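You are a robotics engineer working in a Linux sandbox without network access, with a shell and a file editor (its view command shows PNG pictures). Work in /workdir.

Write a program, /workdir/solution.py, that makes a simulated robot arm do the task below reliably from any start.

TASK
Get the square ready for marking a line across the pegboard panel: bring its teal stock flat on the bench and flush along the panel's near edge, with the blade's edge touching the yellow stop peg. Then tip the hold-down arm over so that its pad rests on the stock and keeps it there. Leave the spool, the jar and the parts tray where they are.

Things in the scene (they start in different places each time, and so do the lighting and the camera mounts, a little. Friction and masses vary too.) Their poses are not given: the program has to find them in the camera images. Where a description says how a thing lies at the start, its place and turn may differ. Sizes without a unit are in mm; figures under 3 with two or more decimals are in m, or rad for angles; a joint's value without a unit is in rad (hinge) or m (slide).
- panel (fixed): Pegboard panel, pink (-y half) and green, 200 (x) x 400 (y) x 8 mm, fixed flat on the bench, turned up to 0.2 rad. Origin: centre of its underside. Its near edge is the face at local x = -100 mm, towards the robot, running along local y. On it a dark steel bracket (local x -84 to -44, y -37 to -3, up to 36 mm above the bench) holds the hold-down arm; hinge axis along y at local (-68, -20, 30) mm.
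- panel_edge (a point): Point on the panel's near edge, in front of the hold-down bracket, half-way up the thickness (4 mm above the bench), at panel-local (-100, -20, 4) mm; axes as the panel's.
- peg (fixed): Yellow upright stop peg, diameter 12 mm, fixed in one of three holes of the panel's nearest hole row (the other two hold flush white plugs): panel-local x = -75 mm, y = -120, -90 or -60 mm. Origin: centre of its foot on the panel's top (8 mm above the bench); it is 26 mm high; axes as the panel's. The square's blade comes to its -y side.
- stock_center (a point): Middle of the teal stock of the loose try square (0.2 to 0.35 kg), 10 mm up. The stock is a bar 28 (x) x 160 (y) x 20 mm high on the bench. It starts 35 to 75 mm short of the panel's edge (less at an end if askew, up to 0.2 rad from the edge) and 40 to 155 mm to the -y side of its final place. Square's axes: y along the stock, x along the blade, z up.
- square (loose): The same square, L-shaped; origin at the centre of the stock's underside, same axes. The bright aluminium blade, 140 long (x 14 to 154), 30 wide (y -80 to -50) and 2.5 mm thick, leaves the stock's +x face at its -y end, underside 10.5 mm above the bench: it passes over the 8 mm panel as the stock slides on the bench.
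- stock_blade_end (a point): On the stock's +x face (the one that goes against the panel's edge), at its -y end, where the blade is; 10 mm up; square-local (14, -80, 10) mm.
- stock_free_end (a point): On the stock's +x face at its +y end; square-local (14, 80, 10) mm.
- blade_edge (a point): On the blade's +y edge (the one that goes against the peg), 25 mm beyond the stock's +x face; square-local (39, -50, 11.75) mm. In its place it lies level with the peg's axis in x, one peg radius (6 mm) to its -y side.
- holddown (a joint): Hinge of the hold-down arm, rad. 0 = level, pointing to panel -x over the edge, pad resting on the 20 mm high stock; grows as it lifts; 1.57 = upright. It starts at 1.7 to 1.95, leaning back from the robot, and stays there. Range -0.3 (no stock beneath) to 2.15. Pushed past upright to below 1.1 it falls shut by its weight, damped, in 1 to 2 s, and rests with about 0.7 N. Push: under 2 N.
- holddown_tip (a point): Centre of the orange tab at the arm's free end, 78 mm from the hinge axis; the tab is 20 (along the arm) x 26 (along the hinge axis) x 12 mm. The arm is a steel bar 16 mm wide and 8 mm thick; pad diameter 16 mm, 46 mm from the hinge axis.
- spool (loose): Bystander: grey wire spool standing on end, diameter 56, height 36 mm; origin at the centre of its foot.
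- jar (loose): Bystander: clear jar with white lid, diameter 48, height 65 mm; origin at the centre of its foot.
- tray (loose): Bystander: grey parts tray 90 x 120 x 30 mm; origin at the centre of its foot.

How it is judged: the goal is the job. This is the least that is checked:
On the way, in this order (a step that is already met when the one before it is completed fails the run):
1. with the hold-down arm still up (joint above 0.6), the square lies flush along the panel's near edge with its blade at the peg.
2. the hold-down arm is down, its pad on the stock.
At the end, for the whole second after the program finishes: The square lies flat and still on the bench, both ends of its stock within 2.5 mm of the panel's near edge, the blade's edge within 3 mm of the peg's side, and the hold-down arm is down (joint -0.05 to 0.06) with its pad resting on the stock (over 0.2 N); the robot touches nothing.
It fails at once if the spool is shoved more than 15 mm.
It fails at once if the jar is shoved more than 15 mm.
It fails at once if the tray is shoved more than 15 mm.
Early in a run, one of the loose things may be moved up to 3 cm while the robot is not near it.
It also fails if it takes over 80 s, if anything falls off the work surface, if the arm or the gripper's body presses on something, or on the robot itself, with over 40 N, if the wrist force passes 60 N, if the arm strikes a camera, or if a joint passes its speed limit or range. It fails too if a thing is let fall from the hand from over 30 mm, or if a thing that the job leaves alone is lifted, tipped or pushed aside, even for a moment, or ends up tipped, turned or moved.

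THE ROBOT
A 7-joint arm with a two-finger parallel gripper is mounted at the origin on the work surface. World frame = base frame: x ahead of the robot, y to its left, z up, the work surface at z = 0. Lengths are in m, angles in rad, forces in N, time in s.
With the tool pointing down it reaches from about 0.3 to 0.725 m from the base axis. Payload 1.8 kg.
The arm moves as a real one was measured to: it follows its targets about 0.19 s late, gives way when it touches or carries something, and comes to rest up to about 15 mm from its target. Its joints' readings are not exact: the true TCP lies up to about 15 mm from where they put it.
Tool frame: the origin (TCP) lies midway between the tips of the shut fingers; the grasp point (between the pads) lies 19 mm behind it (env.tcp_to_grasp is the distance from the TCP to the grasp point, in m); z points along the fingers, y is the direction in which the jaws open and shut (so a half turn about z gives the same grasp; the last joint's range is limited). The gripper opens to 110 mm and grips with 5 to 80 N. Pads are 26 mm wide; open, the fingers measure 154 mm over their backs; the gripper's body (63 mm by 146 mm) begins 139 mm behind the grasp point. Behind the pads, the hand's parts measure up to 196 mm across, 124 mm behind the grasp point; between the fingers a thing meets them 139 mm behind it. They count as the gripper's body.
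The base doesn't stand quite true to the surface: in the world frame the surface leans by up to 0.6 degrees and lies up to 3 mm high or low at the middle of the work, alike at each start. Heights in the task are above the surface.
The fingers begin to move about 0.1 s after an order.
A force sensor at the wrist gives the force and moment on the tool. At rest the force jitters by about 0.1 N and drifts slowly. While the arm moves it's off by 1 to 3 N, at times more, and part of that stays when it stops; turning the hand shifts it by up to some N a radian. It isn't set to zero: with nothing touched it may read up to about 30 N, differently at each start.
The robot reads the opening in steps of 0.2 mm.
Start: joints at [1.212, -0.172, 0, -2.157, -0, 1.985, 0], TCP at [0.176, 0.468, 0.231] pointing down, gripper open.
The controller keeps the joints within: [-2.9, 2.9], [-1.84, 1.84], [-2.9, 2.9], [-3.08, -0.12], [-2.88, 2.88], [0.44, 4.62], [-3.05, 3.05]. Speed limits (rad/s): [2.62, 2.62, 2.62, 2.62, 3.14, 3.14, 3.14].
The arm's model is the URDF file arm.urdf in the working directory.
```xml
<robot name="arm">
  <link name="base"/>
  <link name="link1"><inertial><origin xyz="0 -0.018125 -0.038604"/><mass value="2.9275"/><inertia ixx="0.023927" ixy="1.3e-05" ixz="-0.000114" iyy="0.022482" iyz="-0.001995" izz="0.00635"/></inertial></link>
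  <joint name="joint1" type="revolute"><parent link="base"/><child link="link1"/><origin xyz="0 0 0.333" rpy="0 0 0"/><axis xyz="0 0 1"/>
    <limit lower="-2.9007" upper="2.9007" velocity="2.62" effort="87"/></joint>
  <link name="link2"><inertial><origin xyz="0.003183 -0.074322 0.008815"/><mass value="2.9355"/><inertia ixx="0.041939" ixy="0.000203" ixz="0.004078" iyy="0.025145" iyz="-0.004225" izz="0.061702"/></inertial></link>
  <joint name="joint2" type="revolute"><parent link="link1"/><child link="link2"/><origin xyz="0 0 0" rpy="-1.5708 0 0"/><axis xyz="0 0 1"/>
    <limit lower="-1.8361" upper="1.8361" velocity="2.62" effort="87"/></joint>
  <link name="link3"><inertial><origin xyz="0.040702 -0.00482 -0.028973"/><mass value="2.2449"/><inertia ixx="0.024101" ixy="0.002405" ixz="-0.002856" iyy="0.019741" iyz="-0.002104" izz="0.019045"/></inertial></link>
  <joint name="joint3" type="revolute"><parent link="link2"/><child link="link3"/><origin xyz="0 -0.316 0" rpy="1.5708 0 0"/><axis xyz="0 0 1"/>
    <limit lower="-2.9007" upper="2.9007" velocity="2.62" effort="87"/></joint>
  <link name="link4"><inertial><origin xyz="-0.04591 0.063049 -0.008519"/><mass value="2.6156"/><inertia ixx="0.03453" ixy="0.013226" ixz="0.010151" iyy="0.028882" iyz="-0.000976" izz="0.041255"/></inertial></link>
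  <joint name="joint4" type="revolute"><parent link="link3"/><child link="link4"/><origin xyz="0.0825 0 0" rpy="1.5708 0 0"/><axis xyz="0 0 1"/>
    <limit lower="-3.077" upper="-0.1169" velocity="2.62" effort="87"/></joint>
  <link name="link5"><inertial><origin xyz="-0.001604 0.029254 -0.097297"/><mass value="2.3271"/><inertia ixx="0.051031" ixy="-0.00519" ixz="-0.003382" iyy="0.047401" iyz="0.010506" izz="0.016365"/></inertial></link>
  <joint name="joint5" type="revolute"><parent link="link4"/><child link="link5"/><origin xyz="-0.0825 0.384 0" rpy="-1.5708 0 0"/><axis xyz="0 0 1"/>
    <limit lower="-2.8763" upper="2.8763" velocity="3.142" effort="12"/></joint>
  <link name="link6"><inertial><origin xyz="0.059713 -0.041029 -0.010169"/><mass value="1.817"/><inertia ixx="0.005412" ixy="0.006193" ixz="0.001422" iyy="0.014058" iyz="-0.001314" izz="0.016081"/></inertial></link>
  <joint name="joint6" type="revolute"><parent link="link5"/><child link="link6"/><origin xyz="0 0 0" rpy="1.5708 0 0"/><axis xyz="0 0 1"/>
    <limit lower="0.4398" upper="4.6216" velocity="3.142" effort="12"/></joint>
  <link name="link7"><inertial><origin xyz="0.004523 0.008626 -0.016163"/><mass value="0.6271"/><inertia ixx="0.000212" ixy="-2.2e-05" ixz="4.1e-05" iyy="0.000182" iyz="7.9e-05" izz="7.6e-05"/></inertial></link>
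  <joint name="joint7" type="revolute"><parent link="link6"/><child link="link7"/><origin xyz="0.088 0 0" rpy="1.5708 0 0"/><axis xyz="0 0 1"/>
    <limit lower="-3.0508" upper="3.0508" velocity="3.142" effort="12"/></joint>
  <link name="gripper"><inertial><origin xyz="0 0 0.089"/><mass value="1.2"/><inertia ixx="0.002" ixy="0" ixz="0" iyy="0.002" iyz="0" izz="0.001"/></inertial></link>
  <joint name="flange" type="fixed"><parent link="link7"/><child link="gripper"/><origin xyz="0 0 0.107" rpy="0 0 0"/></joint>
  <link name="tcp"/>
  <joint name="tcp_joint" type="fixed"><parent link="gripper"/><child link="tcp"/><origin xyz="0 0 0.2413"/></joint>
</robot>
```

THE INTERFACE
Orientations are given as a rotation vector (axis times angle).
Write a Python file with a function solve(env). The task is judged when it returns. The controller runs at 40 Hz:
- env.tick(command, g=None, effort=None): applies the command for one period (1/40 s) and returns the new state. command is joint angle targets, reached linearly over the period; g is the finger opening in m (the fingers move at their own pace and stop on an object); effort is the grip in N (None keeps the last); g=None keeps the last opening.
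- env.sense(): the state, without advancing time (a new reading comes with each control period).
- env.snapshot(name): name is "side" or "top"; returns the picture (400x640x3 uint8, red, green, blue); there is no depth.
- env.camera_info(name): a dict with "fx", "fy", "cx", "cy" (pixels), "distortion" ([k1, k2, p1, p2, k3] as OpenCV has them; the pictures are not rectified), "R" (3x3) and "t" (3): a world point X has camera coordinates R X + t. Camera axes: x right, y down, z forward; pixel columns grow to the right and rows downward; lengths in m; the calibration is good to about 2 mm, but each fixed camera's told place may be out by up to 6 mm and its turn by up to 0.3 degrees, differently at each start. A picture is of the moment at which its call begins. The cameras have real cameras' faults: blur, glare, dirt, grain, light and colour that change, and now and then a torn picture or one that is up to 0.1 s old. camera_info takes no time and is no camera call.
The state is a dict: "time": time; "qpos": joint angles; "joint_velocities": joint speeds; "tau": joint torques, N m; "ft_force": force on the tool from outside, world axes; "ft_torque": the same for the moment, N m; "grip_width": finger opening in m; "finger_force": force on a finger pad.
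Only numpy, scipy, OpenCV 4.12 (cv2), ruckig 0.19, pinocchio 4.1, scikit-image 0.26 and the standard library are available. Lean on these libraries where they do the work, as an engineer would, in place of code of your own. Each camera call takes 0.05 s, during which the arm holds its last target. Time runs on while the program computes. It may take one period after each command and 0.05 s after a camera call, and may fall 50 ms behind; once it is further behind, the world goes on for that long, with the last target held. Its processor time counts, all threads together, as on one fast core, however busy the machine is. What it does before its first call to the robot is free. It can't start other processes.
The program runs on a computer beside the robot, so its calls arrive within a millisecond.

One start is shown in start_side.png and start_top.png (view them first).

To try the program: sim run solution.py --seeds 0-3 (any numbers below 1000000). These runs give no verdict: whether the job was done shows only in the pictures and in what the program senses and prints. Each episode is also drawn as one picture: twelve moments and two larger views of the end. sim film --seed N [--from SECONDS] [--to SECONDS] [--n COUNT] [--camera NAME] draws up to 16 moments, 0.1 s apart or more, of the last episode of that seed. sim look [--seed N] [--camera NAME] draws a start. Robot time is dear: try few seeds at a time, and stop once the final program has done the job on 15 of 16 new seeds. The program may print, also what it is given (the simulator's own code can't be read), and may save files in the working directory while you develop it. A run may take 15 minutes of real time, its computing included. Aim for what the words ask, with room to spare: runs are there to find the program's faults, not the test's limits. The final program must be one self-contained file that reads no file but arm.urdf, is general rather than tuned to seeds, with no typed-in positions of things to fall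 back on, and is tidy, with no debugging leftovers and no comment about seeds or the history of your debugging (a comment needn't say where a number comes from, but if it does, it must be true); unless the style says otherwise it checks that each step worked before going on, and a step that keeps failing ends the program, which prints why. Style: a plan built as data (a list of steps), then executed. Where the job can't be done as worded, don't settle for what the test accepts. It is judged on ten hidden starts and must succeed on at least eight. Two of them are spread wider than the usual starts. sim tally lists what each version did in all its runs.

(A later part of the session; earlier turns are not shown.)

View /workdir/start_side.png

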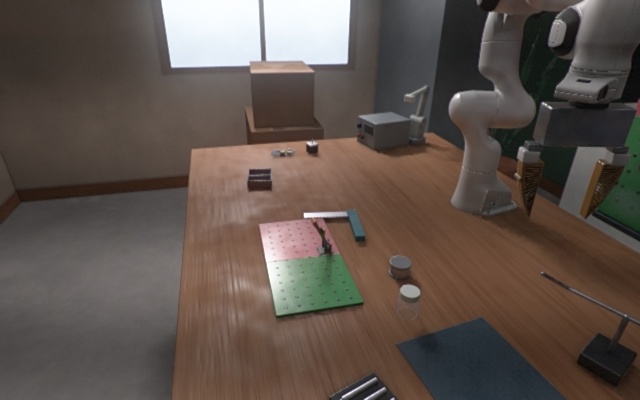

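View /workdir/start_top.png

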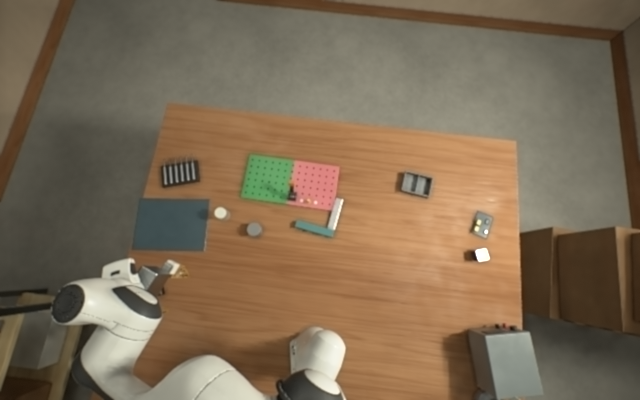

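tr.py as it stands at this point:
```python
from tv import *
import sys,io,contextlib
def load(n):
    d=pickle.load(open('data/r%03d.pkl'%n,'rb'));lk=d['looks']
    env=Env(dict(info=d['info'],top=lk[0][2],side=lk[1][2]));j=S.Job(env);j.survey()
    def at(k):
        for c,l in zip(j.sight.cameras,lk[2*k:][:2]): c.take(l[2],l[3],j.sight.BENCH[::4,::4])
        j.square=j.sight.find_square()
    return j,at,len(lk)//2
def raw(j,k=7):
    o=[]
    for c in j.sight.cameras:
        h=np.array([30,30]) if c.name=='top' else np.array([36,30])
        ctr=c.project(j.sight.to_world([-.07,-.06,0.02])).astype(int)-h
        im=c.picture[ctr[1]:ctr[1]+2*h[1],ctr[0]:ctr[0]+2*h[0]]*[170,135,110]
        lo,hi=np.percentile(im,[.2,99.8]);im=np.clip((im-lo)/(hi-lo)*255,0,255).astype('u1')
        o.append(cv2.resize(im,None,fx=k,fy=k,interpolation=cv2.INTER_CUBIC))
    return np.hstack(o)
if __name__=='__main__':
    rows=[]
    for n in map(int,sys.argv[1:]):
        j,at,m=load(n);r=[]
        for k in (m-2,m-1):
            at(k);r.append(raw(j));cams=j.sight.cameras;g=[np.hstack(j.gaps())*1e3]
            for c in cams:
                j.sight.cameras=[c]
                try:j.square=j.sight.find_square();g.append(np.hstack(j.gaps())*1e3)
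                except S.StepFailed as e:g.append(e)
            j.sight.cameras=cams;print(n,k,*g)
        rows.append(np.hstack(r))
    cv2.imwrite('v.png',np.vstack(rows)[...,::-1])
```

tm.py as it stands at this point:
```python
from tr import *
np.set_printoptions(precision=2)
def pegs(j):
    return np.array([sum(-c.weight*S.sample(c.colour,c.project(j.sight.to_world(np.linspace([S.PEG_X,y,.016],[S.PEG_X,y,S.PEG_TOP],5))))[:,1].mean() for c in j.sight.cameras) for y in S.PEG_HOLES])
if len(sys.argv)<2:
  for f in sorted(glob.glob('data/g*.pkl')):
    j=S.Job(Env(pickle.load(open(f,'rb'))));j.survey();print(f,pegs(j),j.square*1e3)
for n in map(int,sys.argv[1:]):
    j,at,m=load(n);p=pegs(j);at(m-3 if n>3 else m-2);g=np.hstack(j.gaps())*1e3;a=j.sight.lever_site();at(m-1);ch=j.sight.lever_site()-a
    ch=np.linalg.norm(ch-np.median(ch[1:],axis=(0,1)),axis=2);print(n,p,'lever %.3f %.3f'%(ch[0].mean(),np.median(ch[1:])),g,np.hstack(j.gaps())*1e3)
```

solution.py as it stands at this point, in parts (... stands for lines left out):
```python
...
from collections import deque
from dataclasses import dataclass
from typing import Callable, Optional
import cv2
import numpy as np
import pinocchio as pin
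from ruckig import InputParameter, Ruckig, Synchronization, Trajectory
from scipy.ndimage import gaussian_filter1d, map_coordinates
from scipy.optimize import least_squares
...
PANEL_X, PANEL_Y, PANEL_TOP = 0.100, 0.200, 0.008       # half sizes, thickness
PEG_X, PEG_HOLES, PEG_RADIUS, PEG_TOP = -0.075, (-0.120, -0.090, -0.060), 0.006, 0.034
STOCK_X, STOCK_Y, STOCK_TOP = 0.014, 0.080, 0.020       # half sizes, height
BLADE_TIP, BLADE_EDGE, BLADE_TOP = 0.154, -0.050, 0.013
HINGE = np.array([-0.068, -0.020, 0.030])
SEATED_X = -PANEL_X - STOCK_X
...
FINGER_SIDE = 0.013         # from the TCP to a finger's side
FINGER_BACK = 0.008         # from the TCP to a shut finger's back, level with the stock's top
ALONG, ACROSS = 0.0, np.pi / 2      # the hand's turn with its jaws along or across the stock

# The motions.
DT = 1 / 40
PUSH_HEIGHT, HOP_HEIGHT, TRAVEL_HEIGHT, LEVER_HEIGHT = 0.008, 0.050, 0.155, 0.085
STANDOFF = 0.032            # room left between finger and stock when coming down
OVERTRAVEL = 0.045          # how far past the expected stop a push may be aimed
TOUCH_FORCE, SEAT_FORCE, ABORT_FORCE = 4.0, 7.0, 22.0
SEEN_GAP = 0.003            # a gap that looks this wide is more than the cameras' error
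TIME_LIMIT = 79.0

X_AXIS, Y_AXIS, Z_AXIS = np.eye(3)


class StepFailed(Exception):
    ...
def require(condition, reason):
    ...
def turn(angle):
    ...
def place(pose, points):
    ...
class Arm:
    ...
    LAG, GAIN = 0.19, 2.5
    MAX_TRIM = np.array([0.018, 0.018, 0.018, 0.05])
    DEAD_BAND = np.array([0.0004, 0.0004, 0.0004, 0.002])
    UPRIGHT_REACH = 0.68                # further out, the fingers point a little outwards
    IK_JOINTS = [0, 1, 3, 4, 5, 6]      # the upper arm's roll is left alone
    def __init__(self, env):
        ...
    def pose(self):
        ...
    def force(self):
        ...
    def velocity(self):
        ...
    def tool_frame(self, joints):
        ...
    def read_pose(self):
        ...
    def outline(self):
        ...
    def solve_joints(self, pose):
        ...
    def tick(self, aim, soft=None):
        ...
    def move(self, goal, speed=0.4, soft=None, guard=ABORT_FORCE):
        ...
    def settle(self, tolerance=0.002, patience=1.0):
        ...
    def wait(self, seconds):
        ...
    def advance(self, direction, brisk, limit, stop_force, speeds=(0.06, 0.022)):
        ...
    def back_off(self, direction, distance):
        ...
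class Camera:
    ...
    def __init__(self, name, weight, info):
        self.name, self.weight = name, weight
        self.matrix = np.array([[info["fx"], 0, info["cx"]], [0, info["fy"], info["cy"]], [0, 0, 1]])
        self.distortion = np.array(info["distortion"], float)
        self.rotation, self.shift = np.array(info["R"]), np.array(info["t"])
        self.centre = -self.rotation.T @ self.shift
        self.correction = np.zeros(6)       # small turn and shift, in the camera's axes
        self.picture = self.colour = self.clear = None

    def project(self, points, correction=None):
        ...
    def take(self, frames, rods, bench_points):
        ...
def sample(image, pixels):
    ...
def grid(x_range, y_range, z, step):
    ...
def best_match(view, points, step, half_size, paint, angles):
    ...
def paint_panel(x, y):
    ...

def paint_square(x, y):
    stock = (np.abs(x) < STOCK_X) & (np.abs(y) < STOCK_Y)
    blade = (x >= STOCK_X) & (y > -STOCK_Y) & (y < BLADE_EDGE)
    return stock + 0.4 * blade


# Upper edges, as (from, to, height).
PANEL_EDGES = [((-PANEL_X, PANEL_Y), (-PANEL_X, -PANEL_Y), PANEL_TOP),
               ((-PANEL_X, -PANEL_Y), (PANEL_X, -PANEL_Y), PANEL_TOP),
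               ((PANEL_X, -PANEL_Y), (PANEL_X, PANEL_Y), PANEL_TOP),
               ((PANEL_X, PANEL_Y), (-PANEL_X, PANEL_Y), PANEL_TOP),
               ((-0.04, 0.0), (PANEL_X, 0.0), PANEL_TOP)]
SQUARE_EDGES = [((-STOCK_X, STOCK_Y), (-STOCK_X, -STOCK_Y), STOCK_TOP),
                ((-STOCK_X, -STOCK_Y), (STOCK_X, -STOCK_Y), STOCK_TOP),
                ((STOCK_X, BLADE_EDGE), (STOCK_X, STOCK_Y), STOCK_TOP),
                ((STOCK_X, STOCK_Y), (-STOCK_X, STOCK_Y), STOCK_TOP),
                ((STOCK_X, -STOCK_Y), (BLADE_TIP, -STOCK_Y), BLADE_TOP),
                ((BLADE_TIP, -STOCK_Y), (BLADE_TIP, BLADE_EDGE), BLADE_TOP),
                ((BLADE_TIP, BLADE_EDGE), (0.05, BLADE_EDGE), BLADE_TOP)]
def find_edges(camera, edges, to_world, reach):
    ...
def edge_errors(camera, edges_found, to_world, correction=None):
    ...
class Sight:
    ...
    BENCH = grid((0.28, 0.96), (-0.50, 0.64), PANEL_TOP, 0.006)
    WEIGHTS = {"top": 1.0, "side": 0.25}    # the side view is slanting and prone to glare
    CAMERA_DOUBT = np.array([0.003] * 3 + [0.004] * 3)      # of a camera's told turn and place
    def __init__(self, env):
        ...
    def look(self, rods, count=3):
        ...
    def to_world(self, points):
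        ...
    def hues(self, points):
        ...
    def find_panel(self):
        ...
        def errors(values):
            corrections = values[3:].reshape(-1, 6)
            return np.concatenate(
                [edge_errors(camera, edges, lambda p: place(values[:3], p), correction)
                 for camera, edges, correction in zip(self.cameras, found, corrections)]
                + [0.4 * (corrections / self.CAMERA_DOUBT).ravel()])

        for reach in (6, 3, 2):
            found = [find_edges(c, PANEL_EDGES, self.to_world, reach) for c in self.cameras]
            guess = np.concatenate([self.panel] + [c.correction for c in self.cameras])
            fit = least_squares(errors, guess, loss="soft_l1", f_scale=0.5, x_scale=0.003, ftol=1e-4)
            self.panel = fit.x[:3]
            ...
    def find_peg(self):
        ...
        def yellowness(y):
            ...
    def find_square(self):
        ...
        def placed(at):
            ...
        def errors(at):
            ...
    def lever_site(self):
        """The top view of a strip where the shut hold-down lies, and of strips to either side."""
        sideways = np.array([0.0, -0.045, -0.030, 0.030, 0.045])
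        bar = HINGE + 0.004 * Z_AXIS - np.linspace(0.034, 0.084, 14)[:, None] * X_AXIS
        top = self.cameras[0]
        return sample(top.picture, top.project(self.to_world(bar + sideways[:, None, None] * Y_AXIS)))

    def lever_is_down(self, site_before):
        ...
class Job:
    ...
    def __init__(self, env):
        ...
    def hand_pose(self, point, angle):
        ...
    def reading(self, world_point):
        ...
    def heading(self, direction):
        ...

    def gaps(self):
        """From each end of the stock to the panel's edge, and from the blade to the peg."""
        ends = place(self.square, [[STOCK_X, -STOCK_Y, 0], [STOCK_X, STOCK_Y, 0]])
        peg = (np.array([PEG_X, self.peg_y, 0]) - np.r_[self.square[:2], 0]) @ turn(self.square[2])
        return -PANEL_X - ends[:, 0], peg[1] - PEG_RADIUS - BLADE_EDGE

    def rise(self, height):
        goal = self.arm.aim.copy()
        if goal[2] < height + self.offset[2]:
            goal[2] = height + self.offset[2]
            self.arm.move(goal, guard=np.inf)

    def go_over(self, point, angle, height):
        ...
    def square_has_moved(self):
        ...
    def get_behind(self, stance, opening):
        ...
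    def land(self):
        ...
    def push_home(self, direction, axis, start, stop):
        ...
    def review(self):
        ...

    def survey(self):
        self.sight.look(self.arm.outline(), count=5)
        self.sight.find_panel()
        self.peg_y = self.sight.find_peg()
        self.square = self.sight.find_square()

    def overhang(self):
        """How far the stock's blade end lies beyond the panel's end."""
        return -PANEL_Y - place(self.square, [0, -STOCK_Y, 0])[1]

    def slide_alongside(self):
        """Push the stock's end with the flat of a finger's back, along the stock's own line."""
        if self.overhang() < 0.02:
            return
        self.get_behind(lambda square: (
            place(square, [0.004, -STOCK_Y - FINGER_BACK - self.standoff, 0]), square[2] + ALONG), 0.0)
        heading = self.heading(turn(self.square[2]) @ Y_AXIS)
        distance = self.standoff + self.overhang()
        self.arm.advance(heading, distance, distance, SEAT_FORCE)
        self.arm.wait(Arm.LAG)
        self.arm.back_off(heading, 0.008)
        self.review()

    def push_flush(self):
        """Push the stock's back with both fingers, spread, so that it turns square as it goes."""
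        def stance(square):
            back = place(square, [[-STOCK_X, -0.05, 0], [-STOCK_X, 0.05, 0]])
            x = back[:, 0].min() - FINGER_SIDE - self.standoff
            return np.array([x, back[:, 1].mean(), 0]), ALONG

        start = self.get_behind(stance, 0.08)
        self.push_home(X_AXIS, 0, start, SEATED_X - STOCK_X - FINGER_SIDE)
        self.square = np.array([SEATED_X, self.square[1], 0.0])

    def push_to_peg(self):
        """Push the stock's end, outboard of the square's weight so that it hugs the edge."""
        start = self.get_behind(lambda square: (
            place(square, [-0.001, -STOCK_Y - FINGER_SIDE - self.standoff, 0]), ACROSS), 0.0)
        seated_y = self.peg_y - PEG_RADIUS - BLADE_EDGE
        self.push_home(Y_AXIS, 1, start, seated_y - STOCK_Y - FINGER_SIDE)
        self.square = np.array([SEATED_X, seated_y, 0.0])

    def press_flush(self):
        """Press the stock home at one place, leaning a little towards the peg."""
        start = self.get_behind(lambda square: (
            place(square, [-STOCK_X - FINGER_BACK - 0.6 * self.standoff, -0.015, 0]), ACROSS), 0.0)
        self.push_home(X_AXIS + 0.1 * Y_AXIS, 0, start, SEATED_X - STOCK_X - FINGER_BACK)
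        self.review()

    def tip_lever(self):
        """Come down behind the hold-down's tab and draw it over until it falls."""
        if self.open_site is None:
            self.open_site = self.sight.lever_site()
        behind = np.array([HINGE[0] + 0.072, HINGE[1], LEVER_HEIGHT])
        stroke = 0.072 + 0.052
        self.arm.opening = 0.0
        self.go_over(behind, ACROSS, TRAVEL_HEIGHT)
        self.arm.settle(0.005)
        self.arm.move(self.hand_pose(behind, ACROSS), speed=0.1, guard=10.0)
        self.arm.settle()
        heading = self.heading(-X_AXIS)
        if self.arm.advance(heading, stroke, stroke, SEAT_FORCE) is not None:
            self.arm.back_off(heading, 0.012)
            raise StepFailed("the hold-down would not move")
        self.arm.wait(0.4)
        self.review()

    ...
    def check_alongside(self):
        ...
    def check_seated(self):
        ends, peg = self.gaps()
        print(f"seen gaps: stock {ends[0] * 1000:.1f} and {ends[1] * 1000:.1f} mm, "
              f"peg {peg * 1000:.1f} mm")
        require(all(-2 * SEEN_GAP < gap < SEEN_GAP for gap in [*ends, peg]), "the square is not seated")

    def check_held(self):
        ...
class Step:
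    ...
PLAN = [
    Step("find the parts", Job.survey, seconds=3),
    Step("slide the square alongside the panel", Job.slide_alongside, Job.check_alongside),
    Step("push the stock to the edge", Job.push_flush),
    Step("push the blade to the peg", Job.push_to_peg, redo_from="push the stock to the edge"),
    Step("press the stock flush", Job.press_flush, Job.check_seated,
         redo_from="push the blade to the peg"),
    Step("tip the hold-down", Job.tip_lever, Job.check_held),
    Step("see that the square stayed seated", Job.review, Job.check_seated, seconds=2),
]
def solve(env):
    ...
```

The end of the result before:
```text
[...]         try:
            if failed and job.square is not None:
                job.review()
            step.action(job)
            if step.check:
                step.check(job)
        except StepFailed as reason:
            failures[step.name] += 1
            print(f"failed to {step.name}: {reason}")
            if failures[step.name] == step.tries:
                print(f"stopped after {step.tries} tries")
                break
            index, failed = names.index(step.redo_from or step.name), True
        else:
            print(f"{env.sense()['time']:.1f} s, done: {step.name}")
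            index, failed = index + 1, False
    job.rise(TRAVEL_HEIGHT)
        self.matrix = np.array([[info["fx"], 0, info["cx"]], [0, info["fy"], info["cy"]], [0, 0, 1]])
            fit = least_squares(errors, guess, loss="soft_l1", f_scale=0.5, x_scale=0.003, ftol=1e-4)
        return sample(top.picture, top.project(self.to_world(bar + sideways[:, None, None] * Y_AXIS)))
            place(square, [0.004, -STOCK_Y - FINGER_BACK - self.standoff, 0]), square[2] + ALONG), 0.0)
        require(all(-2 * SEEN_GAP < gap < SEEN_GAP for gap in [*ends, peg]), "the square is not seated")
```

```bash
cd /workdir; python - <<'E'
s=open('solution.py').read()
def rep(a,b):
    global s
    assert s.count(a)==1,a
    s=s.replace(a,b)
rep('''np.array([[info["fx"], 0, info["cx"]], [0, info["fy"], info["cy"]], [0, 0, 1]])''','''np.array([[info["fx"], 0, info["cx"]],
                                [0, info["fy"], info["cy"]],
                                [0, 0, 1]])''')
rep('f_scale=0.5, x_scale=0.003, ftol=1e-4)','f_scale=0.5,\n                                x_scale=0.003, ftol=1e-4)')
rep('''        top = self.cameras[0]
        return sample(top.picture, top.project(self.to_world(bar + sideways[:, None, None] * Y_AXIS)))''','''        strips, top = bar + sideways[:, None, None] * Y_AXIS, self.cameras[0]
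        return sample(top.picture, top.project(self.to_world(strips)))''')
rep('''        self.get_behind(lambda square: (
            place(square, [0.004, -STOCK_Y - FINGER_BACK - self.standoff, 0]), square[2] + ALONG), 0.0)''','''        behind = [0.004, -STOCK_Y - FINGER_BACK - self.standoff, 0]
        self.get_behind(lambda square: (place(square, behind), square[2] + ALONG), opening=0.0)''')
rep("self.get_behind(stance, 0.08)","self.get_behind(stance, opening=0.08)")
rep('''        start = self.get_behind(lambda square: (
            place(square, [-0.001, -STOCK_Y - FINGER_SIDE - self.standoff, 0]), ACROSS), 0.0)''','''        behind = [-0.001, -STOCK_Y - FINGER_SIDE - self.standoff, 0]
        start = self.get_behind(lambda square: (place(square, behind), ACROSS), opening=0.0)''')
rep('''        start = self.get_behind(lambda square: (
            place(square, [-STOCK_X - FINGER_BACK - 0.6 * self.standoff, -0.015, 0]), ACROSS), 0.0)''','''        behind = [-STOCK_X - FINGER_BACK - 0.6 * self.standoff, -0.015, 0]
        start = self.get_behind(lambda square: (place(square, behind), ACROSS), opening=0.0)''')
rep('''peg]), "the square is not seated")''','''peg]),
                "the square is not seated")''')
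rep('''        behind = np.array([HINGE[0] + 0.072, HINGE[1], LEVER_HEIGHT])
        stroke = 0.072 + 0.052
''','''        behind = np.array([HINGE[0] + LEVER_FROM, HINGE[1], LEVER_HEIGHT])
        stroke = LEVER_FROM - LEVER_TO
''')
rep("TOUCH_FORCE, SEAT_FORCE, ABORT","LEVER_FROM, LEVER_TO = 0.072, -0.052    # the stroke that tips the hold-down, in x from its hinge\nTOUCH_FORCE, SEAT_FORCE, ABORT")
o='''    def overhang(self):
        """How far the stock's blade end lies beyond the panel's end."""
        return -PANEL_Y - place(self.square, [0, -STOCK_Y, 0])[1]

'''
rep(o,"");rep("    def rise(self",o+"    def rise(self")
rep("""        print(f"seen gaps""","""        print(f"seen gaps""")
open('solution.py','w').write(s)
E
python - <<'E'
from tr import *
b=S.best_match;L=[]
def bm(*a):
    r=b(*a);L.append(round(r[1],2));return r
S.best_match=bm
for n in list(range(10))+[11,12]:
    L.clear();j,at,m=load(n)
    for k in range(1,m):
        try:at(k)
        except S.StepFailed:pass
    print(n,L)
E
```

```text
0 [0.92, 0.86, 0.78, 0.86, 0.86, 0.84]
1 [0.92, 0.86, 0.74, 0.88, 0.84]
2 [0.93, 0.89, 0.7, 0.88, 0.88, 0.83]
3 [0.87, 0.84, 0.58, 0.8, 0.63, 0.76]
4 [0.9, 0.88, 0.81, 0.9, 0.85, 0.85]
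5 [0.93, 0.87, 0.91, 0.86, 0.82, 0.82]
6 [0.93, 0.88, 0.87, 0.88, 0.85, 0.84]
7 [0.93, 0.87, 0.88, 0.9, 0.88, 0.87]
8 [0.94, 0.88, 0.92, 0.88, 0.87, 0.86]
9 [0.93, 0.87, 0.89, 0.87, 0.84, 0.84]
11 [0.92, 0.86, 0.83, 0.86, 0.8, 0.86, 0.86, 0.84, 0.84]
12 [0.92, 0.86, 0.5, 0.86, 0.85, 0.76, 0.85, 0.88, 0.84, 0.84]
```

```bash
cd /workdir; sim run solution.py --seeds 2000-2003 > f1.txt; grep -v 'done: [fsp][iul][^e]\|done: press' f1.txt; if ! grep -q 'failed\|stopped' f1.txt; then sim run solution.py --seeds 2004-2007 > f2.txt; grep -v 'done: [fsp][iul][^e]\|done: press' f2.txt; fi
```

```text
seed 2000: ran (40.38 s, 0.16 s of it while the program computed)
  peaks (forces smoothed over 0.04 s; joint_speed as a share of its limit): {'wrist_N': 9.89, 'joint_speed': 0.6}
  printed:
    seen gaps: stock 1.1 and 0.1 mm, peg 0.6 mm
    38.5 s, done: tip the hold-down
    seen gaps: stock 1.1 and -0.2 mm, peg 0.4 mm
    39.1 s, done: see that the square stayed seated
seed 2001: ran (51.05 s, 0.2 s of it while the program computed)
  peaks (forces smoothed over 0.04 s; joint_speed as a share of its limit): {'wrist_N': 9.53, 'joint_speed': 0.57}
  printed:
    seen gaps: stock -0.4 and 0.3 mm, peg 2.4 mm
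    49.1 s, done: tip the hold-down
    seen gaps: stock -0.2 and 0.7 mm, peg 2.4 mm
    49.8 s, done: see that the square stayed seated
seed 2002: ran (50.21 s, 0.13 s of it while the program computed)
  peaks (forces smoothed over 0.04 s; joint_speed as a share of its limit): {'wrist_N': 9.32, 'joint_speed': 0.6}
  printed:
    seen gaps: stock 0.8 and 0.3 mm, peg 0.7 mm
    48.3 s, done: tip the hold-down
    seen gaps: stock 0.4 and 0.6 mm, peg 1.2 mm
    48.9 s, done: see that the square stayed seated
seed 2003: ran (40.53 s, 0.18 s of it while the program computed)
  peaks (forces smoothed over 0.04 s; joint_speed as a share of its limit): {'wrist_N': 9.52, 'joint_speed': 0.58}
  printed:
    seen gaps: stock -0.3 and 0.1 mm, peg -0.4 mm
    38.6 s, done: tip the hold-down
    seen gaps: stock -0.2 and 0.2 mm, peg -0.3 mm
    39.2 s, done: see that the square stayed seated
seed 2000 drawn, picture: /workdir/pics/film_30_2000.png
seed 2001 drawn, picture: /workdir/pics/film_30_2001.png
seed 2002 drawn, picture: /workdir/pics/film_30_2002.png
seed 2003 drawn, picture: /workdir/pics/film_30_2003.png
4 run
seed 2004: ran (40.03 s, 0.17 s of it while the program computed)
  peaks (forces smoothed over 0.04 s; joint_speed as a share of its limit): {'wrist_N': 9.93, 'joint_speed': 0.58}
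  printed:
    seen gaps: stock 0.6 and -0.0 mm, peg 1.6 mm
    38.1 s, done: tip the hold-down
    seen gaps: stock 0.7 and 0.5 mm, peg 1.8 mm
    38.7 s, done: see that the square stayed seated
seed 2005: ran (50.28 s, 0.16 s of it while the program computed)
  peaks (forces smoothed over 0.04 s; joint_speed as a share of its limit): {'wrist_N': 10.21, 'joint_speed': 0.58}
  printed:
    seen gaps: stock -0.2 and 0.1 mm, peg -1.1 mm
    48.4 s, done: tip the hold-down
    seen gaps: stock -0.4 and -0.4 mm, peg -1.2 mm
    49.0 s, done: see that the square stayed seated
seed 2006: ran (50.74 s, 0.17 s of it while the program computed)
  peaks (forces smoothed over 0.04 s; joint_speed as a share of its limit): {'wrist_N': 10.04, 'joint_speed': 0.59}
  printed:
    seen gaps: stock 0.0 and 0.5 mm, peg 0.2 mm
    48.8 s, done: tip the hold-down
    seen gaps: stock 0.1 and 0.2 mm, peg 0.1 mm
    49.4 s, done: see that the square stayed seated
seed 2007: ran (40.12 s, 0.19 s of it while the program computed)
  peaks (forces smoothed over 0.04 s; joint_speed as a share of its limit): {'wrist_N': 9.79, 'joint_speed': 0.6}
  printed:
    seen gaps: stock 0.1 and -0.0 mm, peg 1.4 mm
    38.2 s, done: tip the hold-down
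    seen gaps: stock -0.2 and 0.5 mm, peg 1.8 mm
    38.8 s, done: see that the square stayed seated
seed 2004 drawn, picture: /workdir/pics/film_34_2004.png
seed 2005 drawn, picture: /workdir/pics/film_34_2005.png
seed 2006 drawn, picture: /workdir/pics/film_34_2006.png
seed 2007 drawn, picture: /workdir/pics/film_34_2007.png
4 run
```

```bash
cd /workdir; cat > probe.txt <<'E'

_bo=Arm.back_off
JJ=[]
_i=Job.__init__
def _init(s,e): _i(s,e); JJ.append(s)
Job.__init__=_init
def blade(tag):
    j=JJ[0]; j.sight.look(j.arm.outline(),count=3); c=j.sight.cameras[0]
    pose=np.array([SEATED_X,j.peg_y+.044,0.]); tw=lambda p:j.sight.to_world(place(pose,p)); out=[]
    for y in (-.08,-.05):
        for x0,x1 in ((.05,.10),(.10,.154)):
            f=find_edges(c,[((x0,y),(x1,y),BLADE_TOP)],tw,2); out.append(np.median(edge_errors(c,f,tw))*4.1 if len(f[0]) else np.nan)
    print('   blade',tag,np.round(out,2),np.round(j.arm.force,1))
def bo(s,d,dist):
    j=JJ[0]; hit=abs(d[2])<.1 and dist>.01 and j.offset[0]!=0
    if hit: blade('pressed %s'%np.round(d,1))
    _bo(s,d,dist)
    if hit: s.wait(.3); blade('released')
Arm.back_off=bo
PLAN[5:]=[Step('end',lambda j:blade('end'))]
E
cat solution.py tail.txt probe.txt > devP.py; sim run devP.py --seeds 2001
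```

```text
seed 2001: ran (44.29 s, 0.47 s of it while the program computed)
  peaks (forces smoothed over 0.04 s; joint_speed as a share of its limit): {'wrist_N': 9.63, 'joint_speed': 0.57}
  printed:
       0.8 sq [-154.3 -142.4  146.9]
    0.8 s, done: find the parts
       4.6 sq [-155.6 -140.   125.8]
       12.4 sq [-158.2 -106.   154. ]
    12.4 s, done: slide the square alongside the panel
       offset [2.1 0.  5. ]
    22.3 s, done: push the stock to the edge
       blade pressed [-0.2  1.   0. ] [nan nan nan nan] [ -3.5 -22.8   7.8]
       blade released [nan nan nan nan] [ -4.1 -15.9   8.5]
       offset [  2.1 -17.    5.5]
    31.3 s, done: push the blade to the peg
       blade pressed [1.  0.3 0. ] [nan nan nan nan] [-10.5 -18.9  13. ]
       blade released [nan nan nan nan] [ -4.4 -15.6   8.5]
       offset [  3.2 -17.    3.9]
       42.7 sq [-114.   -18.6    4.3]
    seen gaps: stock -0.4 and 0.3 mm, peg 2.4 mm
    42.7 s, done: press the stock flush
       blade end [ 5.7  5.3 -0.8 -0.4] [ -5.2 -16.6   8.6]
    43.0 s, done: end
       log 13 peg -0.06
seed 2001 drawn, picture: /workdir/pics/film_35_2001.png
1 run
```

```bash
cd /workdir; cat > tp.py <<'E'
from tr import *
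d=pickle.load(open('data/r013.pkl','rb'));j,at,m=load(13);o=[]
print([round(l[0],1) for l in d['looks'][::2]])
for k in range(3,m):
    for c,l in zip(j.sight.cameras,d['looks'][2*k:][:2]): c.take(l[2],l[3],j.sight.BENCH[::4,::4])
    r=[]
    for c in j.sight.cameras:
        G=S.grid((-.14,.06),(-.16,0.0),S.BLADE_TOP,.0005)[::-1,::-1];im=S.sample(c.picture,c.project(j.sight.to_world(G)))*[170,135,110]
        im=np.clip(im/np.percentile(im,99.5)*255,0,255).astype('u1').copy()
        for y in(-.066,-.096): im[::6,int(round(-y/.0005))-1]=(0,0,255)
        r.append(im)
        G=S.grid((-.03,.03),(-.12,-.04),S.BLADE_TOP,.004);p=S.sample(c.picture,c.project(j.sight.to_world(G))).mean(0)
        if c.name=='top':print(k,np.round(p[:,1]*100))
    o.append(np.vstack(r))
cv2.imwrite('v.png',np.hstack(o)[...,::-1])
E
python tp.py
```

View /workdir/v.png

```text
[0.2, 4.3, 12.1, 30.1, 31.2, 38.7, 39.8, 42.4, 42.8]
3 [120. 119. 119. 119. 118. 113. 108. 110. 117. 123. 123. 121. 119. 115. 111. 109. 110. 111. 110. 108.]
4 [123. 121. 116. 114. 121. 129. 131. 129. 127. 127. 129. 129. 128. 126. 116. 108. 105. 105. 103. 101.]
5 [118. 131. 136. 136. 126. 105.  94.  85.  78.  72.  68.  65.  64.  63.  63.  64.  65.  65.  66.  66.]
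6 [110. 119. 131. 138. 137. 122. 106.  96.  87.  77.  69.  64.  64.  63.  63.  63.  64.  64.  65.  67.]
7 [110. 110. 112. 113. 119. 132. 135. 135. 135. 134. 134. 133. 132. 127. 113. 100. 100. 104. 106. 106.]
8 [110. 111. 113. 114. 120. 136. 142. 142. 141. 140. 139. 138. 136. 130. 114. 100. 101. 104. 106. 107.]
```

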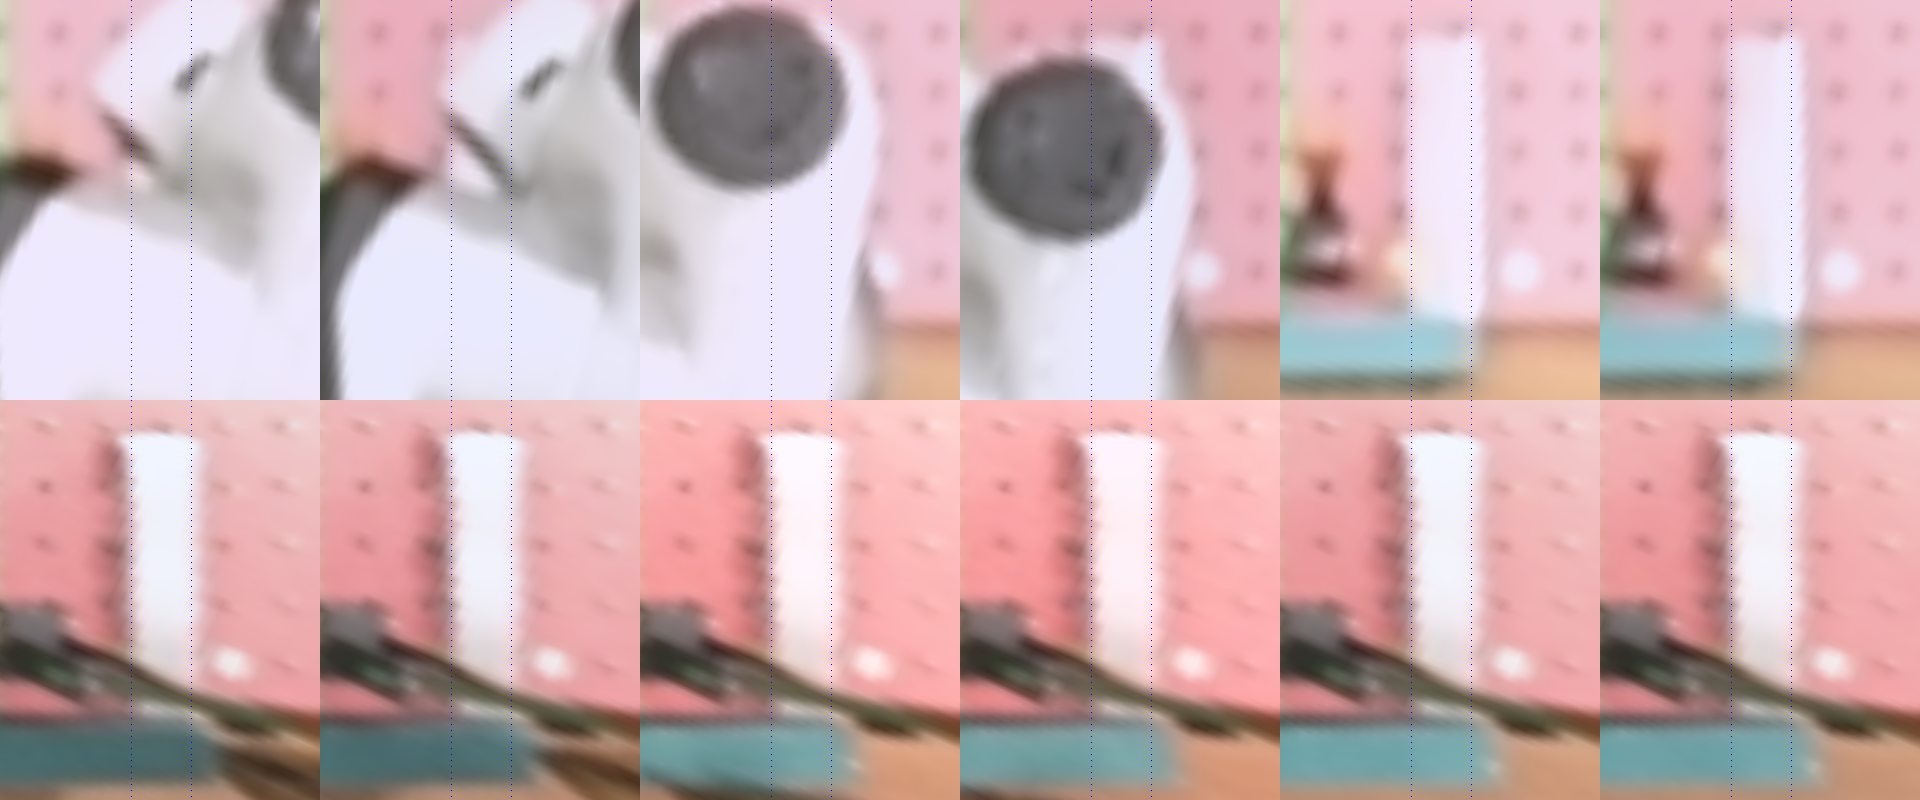

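```bash
cd /workdir; python - <<'E'
from tr import *
full=list(S.SQUARE_EDGES)
for n in list(range(10))+[11,12,13]:
    j,at,m=load(n);r=[]
    for E in (full,full[:4]+full[5:],full[:4]+full[5:6]):
        S.SQUARE_EDGES[:]=E
        for k in (m-2,m-1): at(k);r.append(np.hstack(j.gaps())*1e3)
        r.append('|')
    S.SQUARE_EDGES[:]=full
    print(n,*r)
E
```

```text
0 [-0.6  0.2  0.2] [-0.4 -0.2 -0.1] | [-0.4 -0.   0.5] [-0.1 -0.5  0.1] | [-0.1 -0.2  0.7] [-0.1 -0.6  0.2] |
1 [-0.3 -0.1  0.6] [-0.3 -0.1  0.6] | [-0.1 -0.3  0.1] [-0.1 -0.2  0.2] | [-0.7  0.2 -0.7] [-0.7  0.3 -0.6] |
2 [ 1.2  0.3 -0. ] [0.9 1.4 0.5] | [ 1.1  0.4 -1. ] [ 0.9  1.5 -0.4] | [ 0.7  0.9 -1.5] [ 0.4  2.  -1.3] |
3 [0.2 0.4 0. ] [0.7 0.9 1.7] | [ 0.   0.6 -1. ] [0.8 0.8 0.2] | [0.1 0.5 0.1] [0.7 0.9 0.6] |
4 [-0.6  1.   0.3] [-0.7  0.9  0.2] | [-0.3  0.5  0. ] [-0.4  0.6  0. ] | [-0.2  0.4  0.4] [-0.3  0.4  0.4] |
5 [0.7 0.8 1.7] [0.7 0.6 1.6] | [0.6 0.9 0.3] [0.6 0.9 0.3] | [ 0.2  1.4 -0.3] [ 0.2  1.4 -0.2] |
6 [0.8 0.7 1. ] [0.8 0.6 1. ] | [0.7 0.9 0.1] [ 0.6  0.8 -0.1] | [ 0.3  1.1 -0.6] [ 0.2  1.1 -0.7] |
7 [1.1 0.  0.9] [1.1 0.4 1.1] | [1.  0.2 0. ] [0.9 0.6 0.1] | [ 0.8  0.5 -0.5] [ 0.5  1.2 -0.6] |
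8 [1.  0.2 0.1] [1.  0.1 0.1] | [ 0.8  0.1 -0.6] [ 0.9  0.2 -0.6] | [ 0.7  0.2 -0.9] [ 0.8  0.3 -0.9] |
9 [0.6 0.1 0.5] [0.4 0.1 0.6] | [ 0.4  0.3 -0.6] [ 0.2  0.5 -0.5] | [-0.1  0.8 -1.2] [-0.2  0.9 -1.1] |
11 [-0.3 -0.2 -0.1] [-0.4 -0.2 -0. ] | [-0.1 -0.5  0.1] [-0.2 -0.4  0.1] | [-0.1 -0.5  0. ] [-0.2 -0.5  0.2] |
12 [-0.3  0.1  0.6] [-0.4 -0.   0.6] | [-0.  -0.1  0.3] [-0.2 -0.2  0.2] | [-0.6  0.4 -0.4] [-0.9  0.3 -0.7] |
13 [-0.4  0.3  2.4] [-0.2  0.4  2.3] | [-0.7  0.7 -0. ] [-0.6  0.7  0.1] | [-0.6  0.5  0.7] [-0.5  0.6  0.6] |
```

```bash
cd /workdir; python - <<'E'
s=open('solution.py').read()
a="                ((STOCK_X, -STOCK_Y), (BLADE_TIP, -STOCK_Y), BLADE_TOP),\n"
assert a in s
s=s.replace(a,"").replace("# Upper edges, as (from, to, height).","# Upper edges, as (from, to, height).  Glare widens the blade, so of its two long edges\n# only the one that meets the peg is used.")
open('solution.py','w').write(s)
E
python tm.py | cut -c1-70; rm -f g*.txt
for r in 3000-3003 3004-3007 3008-3011 3012-3015; do sim run solution.py --seeds $r > g$r.txt; grep '^seed.*: \|peaks\|failed\|stopped\|gaps\|stayed\|Error' g$r.txt | grep -v drawn | cut -c1-130 | sed 's/(forces.*limit)//'; grep -q 'failed\|stopped' g$r.txt && break; done; sim tally | tail -3
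```

```text
data/g00.pkl [-0.42 -0.22 -0.38] [-167.89 -152.42 -182.54]
data/g01.pkl [-0.11 -0.5  -0.5 ] [-179.85 -156.25  -81.57]
data/g02.pkl [-0.7  -0.33 -0.54] [-162.24 -148.51  -62.66]
data/g03.pkl [-0.27 -0.17 -0.31] [-168.66 -132.91   19.35]
data/g04.pkl [-0.54 -0.51 -0.21] [-162.42 -132.23 -199.84]
data/g05.pkl [-0.25 -0.49 -0.55] [-152.6  -159.96   79.87]
data/g06.pkl [-0.64 -0.29 -0.58] [-181.97 -123.91   50.72]
data/g07.pkl [-0.57 -0.5  -0.19] [-164.81 -116.23 -132.08]
data/g08.pkl [-0.52 -0.18 -0.41] [-165.58 -137.37  169.27]
data/g09.pkl [-0.24 -0.42 -0.43] [-160.53 -153.22  -83.38]
data/g10.pkl [-0.51 -0.18 -0.48] [-183.71 -121.1   144.84]
data/g11.pkl [-0.34 -0.32 -0.15] [-156.51 -140.05 -120.24]
seed 3000: ran (39.84 s, 0.14 s of it while the program computed)
  peaks : {'wrist_N': 9.61, 'joint_speed': 0.59}
    seen gaps: stock -0.1 and -0.3 mm, peg -0.4 mm
    seen gaps: stock 0.4 and -0.0 mm, peg -0.3 mm
    38.5 s, done: see that the square stayed seated
seed 3001: ran (49.15 s, 0.15 s of it while the program computed)
  peaks : {'wrist_N': 10.05, 'joint_speed': 0.59}
    seen gaps: stock 0.2 and 0.2 mm, peg -0.1 mm
    seen gaps: stock 0.1 and 0.3 mm, peg 0.3 mm
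    47.9 s, done: see that the square stayed seated
seed 3002: ran (50.89 s, 0.14 s of it while the program computed)
  peaks : {'wrist_N': 8.88, 'joint_speed': 0.6}
    seen gaps: stock -0.4 and 1.1 mm, peg -0.4 mm
    seen gaps: stock -0.1 and 0.5 mm, peg -0.9 mm
    49.6 s, done: see that the square stayed seated
seed 3003: ran (49.43 s, 0.16 s of it while the program computed)
  peaks : {'wrist_N': 9.89, 'joint_speed': 0.58}
    seen gaps: stock 0.7 and 0.8 mm, peg 1.5 mm
    seen gaps: stock 0.7 and 0.5 mm, peg 1.6 mm
    48.1 s, done: see that the square stayed seated
seed 3004: ran (49.88 s, 0.16 s of it while the program computed)
  peaks : {'wrist_N': 10.1, 'joint_speed': 0.6}
    seen gaps: stock -0.0 and 0.1 mm, peg 0.2 mm
    seen gaps: stock -0.1 and 0.2 mm, peg 0.1 mm
    48.6 s, done: see that the square stayed seated
seed 3005: ran (51.26 s, 0.16 s of it while the program computed)
  peaks : {'wrist_N': 8.76, 'joint_speed': 0.57}
    seen gaps: stock -1.5 and 1.5 mm, peg -0.4 mm
    seen gaps: stock -1.2 and 1.3 mm, peg -0.0 mm
    50.0 s, done: see that the square stayed seated
seed 3006: ran (51.9 s, 0.17 s of it while the program computed)
  peaks : {'wrist_N': 9.6, 'joint_speed': 0.59}
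    seen gaps: stock -0.2 and 0.4 mm, peg -0.4 mm
    seen gaps: stock -0.6 and 0.9 mm, peg -0.1 mm
    50.6 s, done: see that the square stayed seated
seed 3007: ran (51.65 s, 0.17 s of it while the program computed)
  peaks : {'wrist_N': 9.36, 'joint_speed': 0.59}
    seen gaps: stock -1.5 and 1.1 mm, peg -0.3 mm
    seen gaps: stock -1.5 and 1.2 mm, peg -0.2 mm
    50.4 s, done: see that the square stayed seated
seed 3008: ran (50.07 s, 0.24 s of it while the program computed)
  peaks : {'wrist_N': 9.92, 'joint_speed': 0.61}
    seen gaps: stock -0.2 and 0.0 mm, peg 0.4 mm
    seen gaps: stock -0.2 and 0.2 mm, peg 0.4 mm
    48.8 s, done: see that the square stayed seated
seed 3009: ran (50.63 s, 0.13 s of it while the program computed)
  peaks : {'wrist_N': 10.11, 'joint_speed': 0.59}
    seen gaps: stock 0.4 and 0.5 mm, peg -0.6 mm
    seen gaps: stock 0.2 and 0.7 mm, peg -0.5 mm
    49.3 s, done: see that the square stayed seated
seed 3010: ran (39.98 s, 0.18 s of it while the program computed)
  peaks : {'wrist_N': 9.61, 'joint_speed': 0.6}
    seen gaps: stock 0.6 and 0.4 mm, peg 0.9 mm
    seen gaps: stock 0.7 and 0.7 mm, peg 0.9 mm
    38.7 s, done: see that the square stayed seated
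seed 3011: ran (49.84 s, 0.14 s of it while the program computed)
  peaks : {'wrist_N': 9.41, 'joint_speed': 0.6}
    seen gaps: stock 0.9 and 0.9 mm, peg 1.5 mm
    seen gaps: stock 0.8 and 1.2 mm, peg 1.9 mm
    48.5 s, done: see that the square stayed seated
seed 3012: ran (52.19 s, 0.12 s of it while the program computed)
  peaks : {'wrist_N': 9.29, 'joint_speed': 0.58}
    seen gaps: stock 0.3 and -0.1 mm, peg -0.3 mm
    seen gaps: stock 0.6 and 0.3 mm, peg -0.2 mm
    50.9 s, done: see that the square stayed seated
seed 3013: ran (40.74 s, 0.22 s of it while the program computed)
  peaks : {'wrist_N': 9.2, 'joint_speed': 0.59}
    seen gaps: stock -0.2 and 0.6 mm, peg 0.3 mm
    seen gaps: stock -0.3 and 0.6 mm, peg 0.4 mm
    39.4 s, done: see that the square stayed seated
seed 3014: ran (40.64 s, 0.19 s of it while the program computed)
  peaks : {'wrist_N': 9.62, 'joint_speed': 0.56}
    seen gaps: stock -0.1 and 0.0 mm, peg 0.4 mm
    seen gaps: stock -0.1 and 0.7 mm, peg 0.5 mm
    39.3 s, done: see that the square stayed seated
seed 3015: ran (40.79 s, 0.14 s of it while the program computed)
  peaks : {'wrist_N': 9.54, 'joint_speed': 0.59}
    seen gaps: stock 0.7 and 0.3 mm, peg 0.6 mm
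    seen gaps: stock 0.7 and 0.5 mm, peg 0.6 mm
    39.5 s, done: see that the square stayed seated
version 9, solution.py: 8 runs, on seeds 2000-2007; peak wrist force 10 N, highest fall 0 mm, largest shift of a thing to be left alone 0 mm
version 10, devP.py: 1 runs, on seeds 2001; peak wrist force 10 N, highest fall 0 mm, largest shift of a thing to be left alone 0 mm
version 11, solution.py as it stands: 16 runs, on seeds 3000-3015; peak wrist force 10 N, highest fall 0 mm, largest shift of a thing to be left alone 0 mm
```

```bash
cd /workdir; python - <<'E'
import cv2,glob,numpy as np
o=[]
for s in range(3000,3016):
    im=cv2.imread(glob.glob(f'pics/film_*_{s}.png')[0]);t=im[675:,:600][130:320,170:420];d=im[675:,600:][170:360,150:430]
    x=cv2.resize(np.hstack([t,d]),None,fx=1.2,fy=1.2,interpolation=cv2.INTER_CUBIC);cv2.putText(x,str(s),(3,14),0,.5,(0,0,0),2);o.append(x)
o+=[0*o[0]]*2
cv2.imwrite('v.png',np.vstack([np.hstack(o[i:i+3]) for i in range(0,18,3)]))
E
mkdir -p dev; mv dev*.py t?.py v.py grab.py explore.py *.txt v2.png data dev/; rm -rf __pycache__; ls
```

View /workdir/v.png

```text
arm.urdf
dev
pics
solution.py
start_side.png
start_top.png
v.png
```

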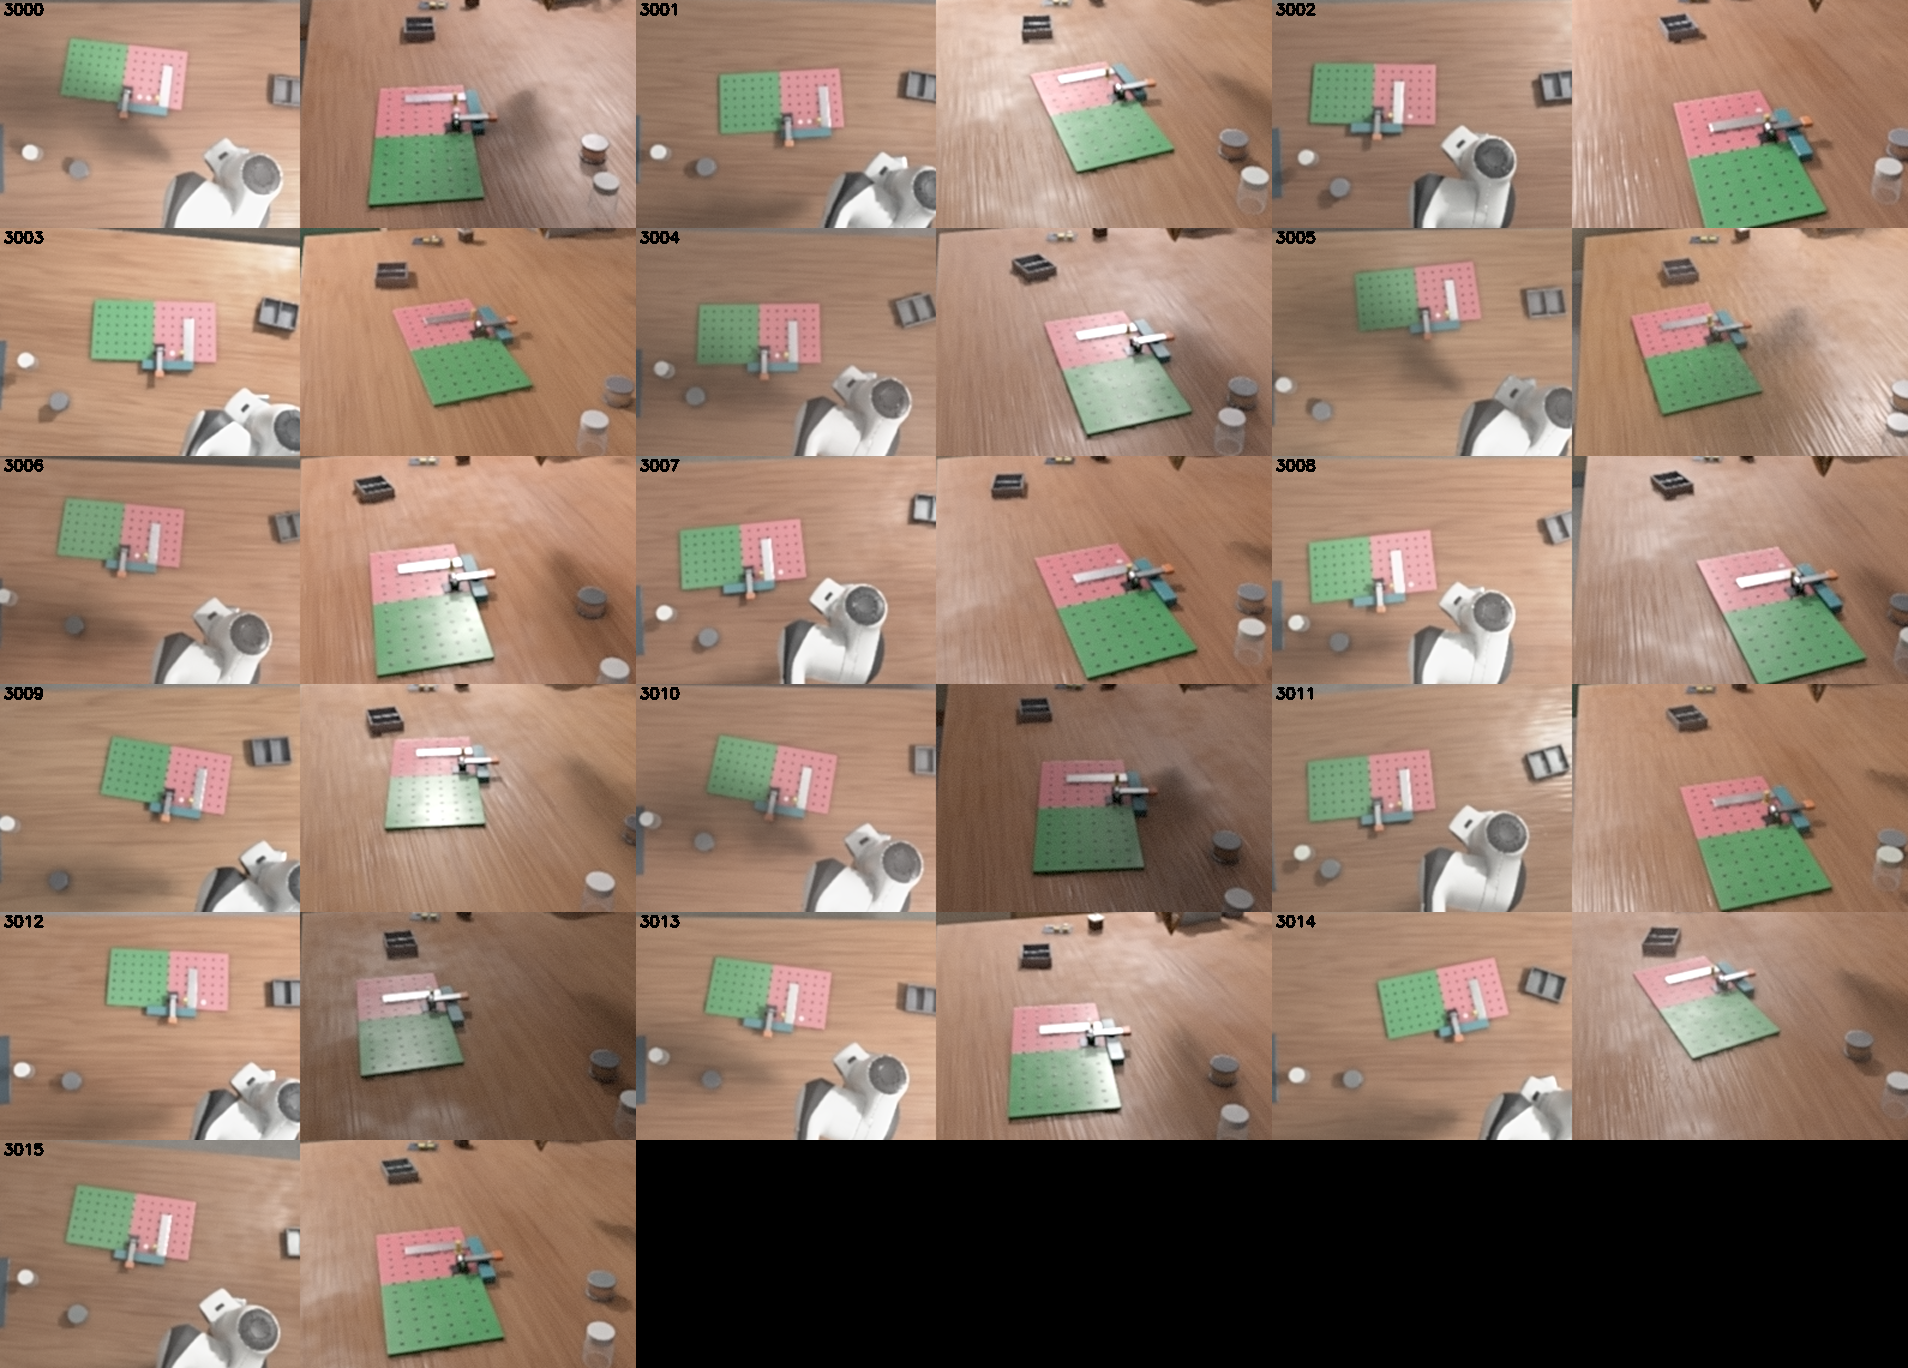

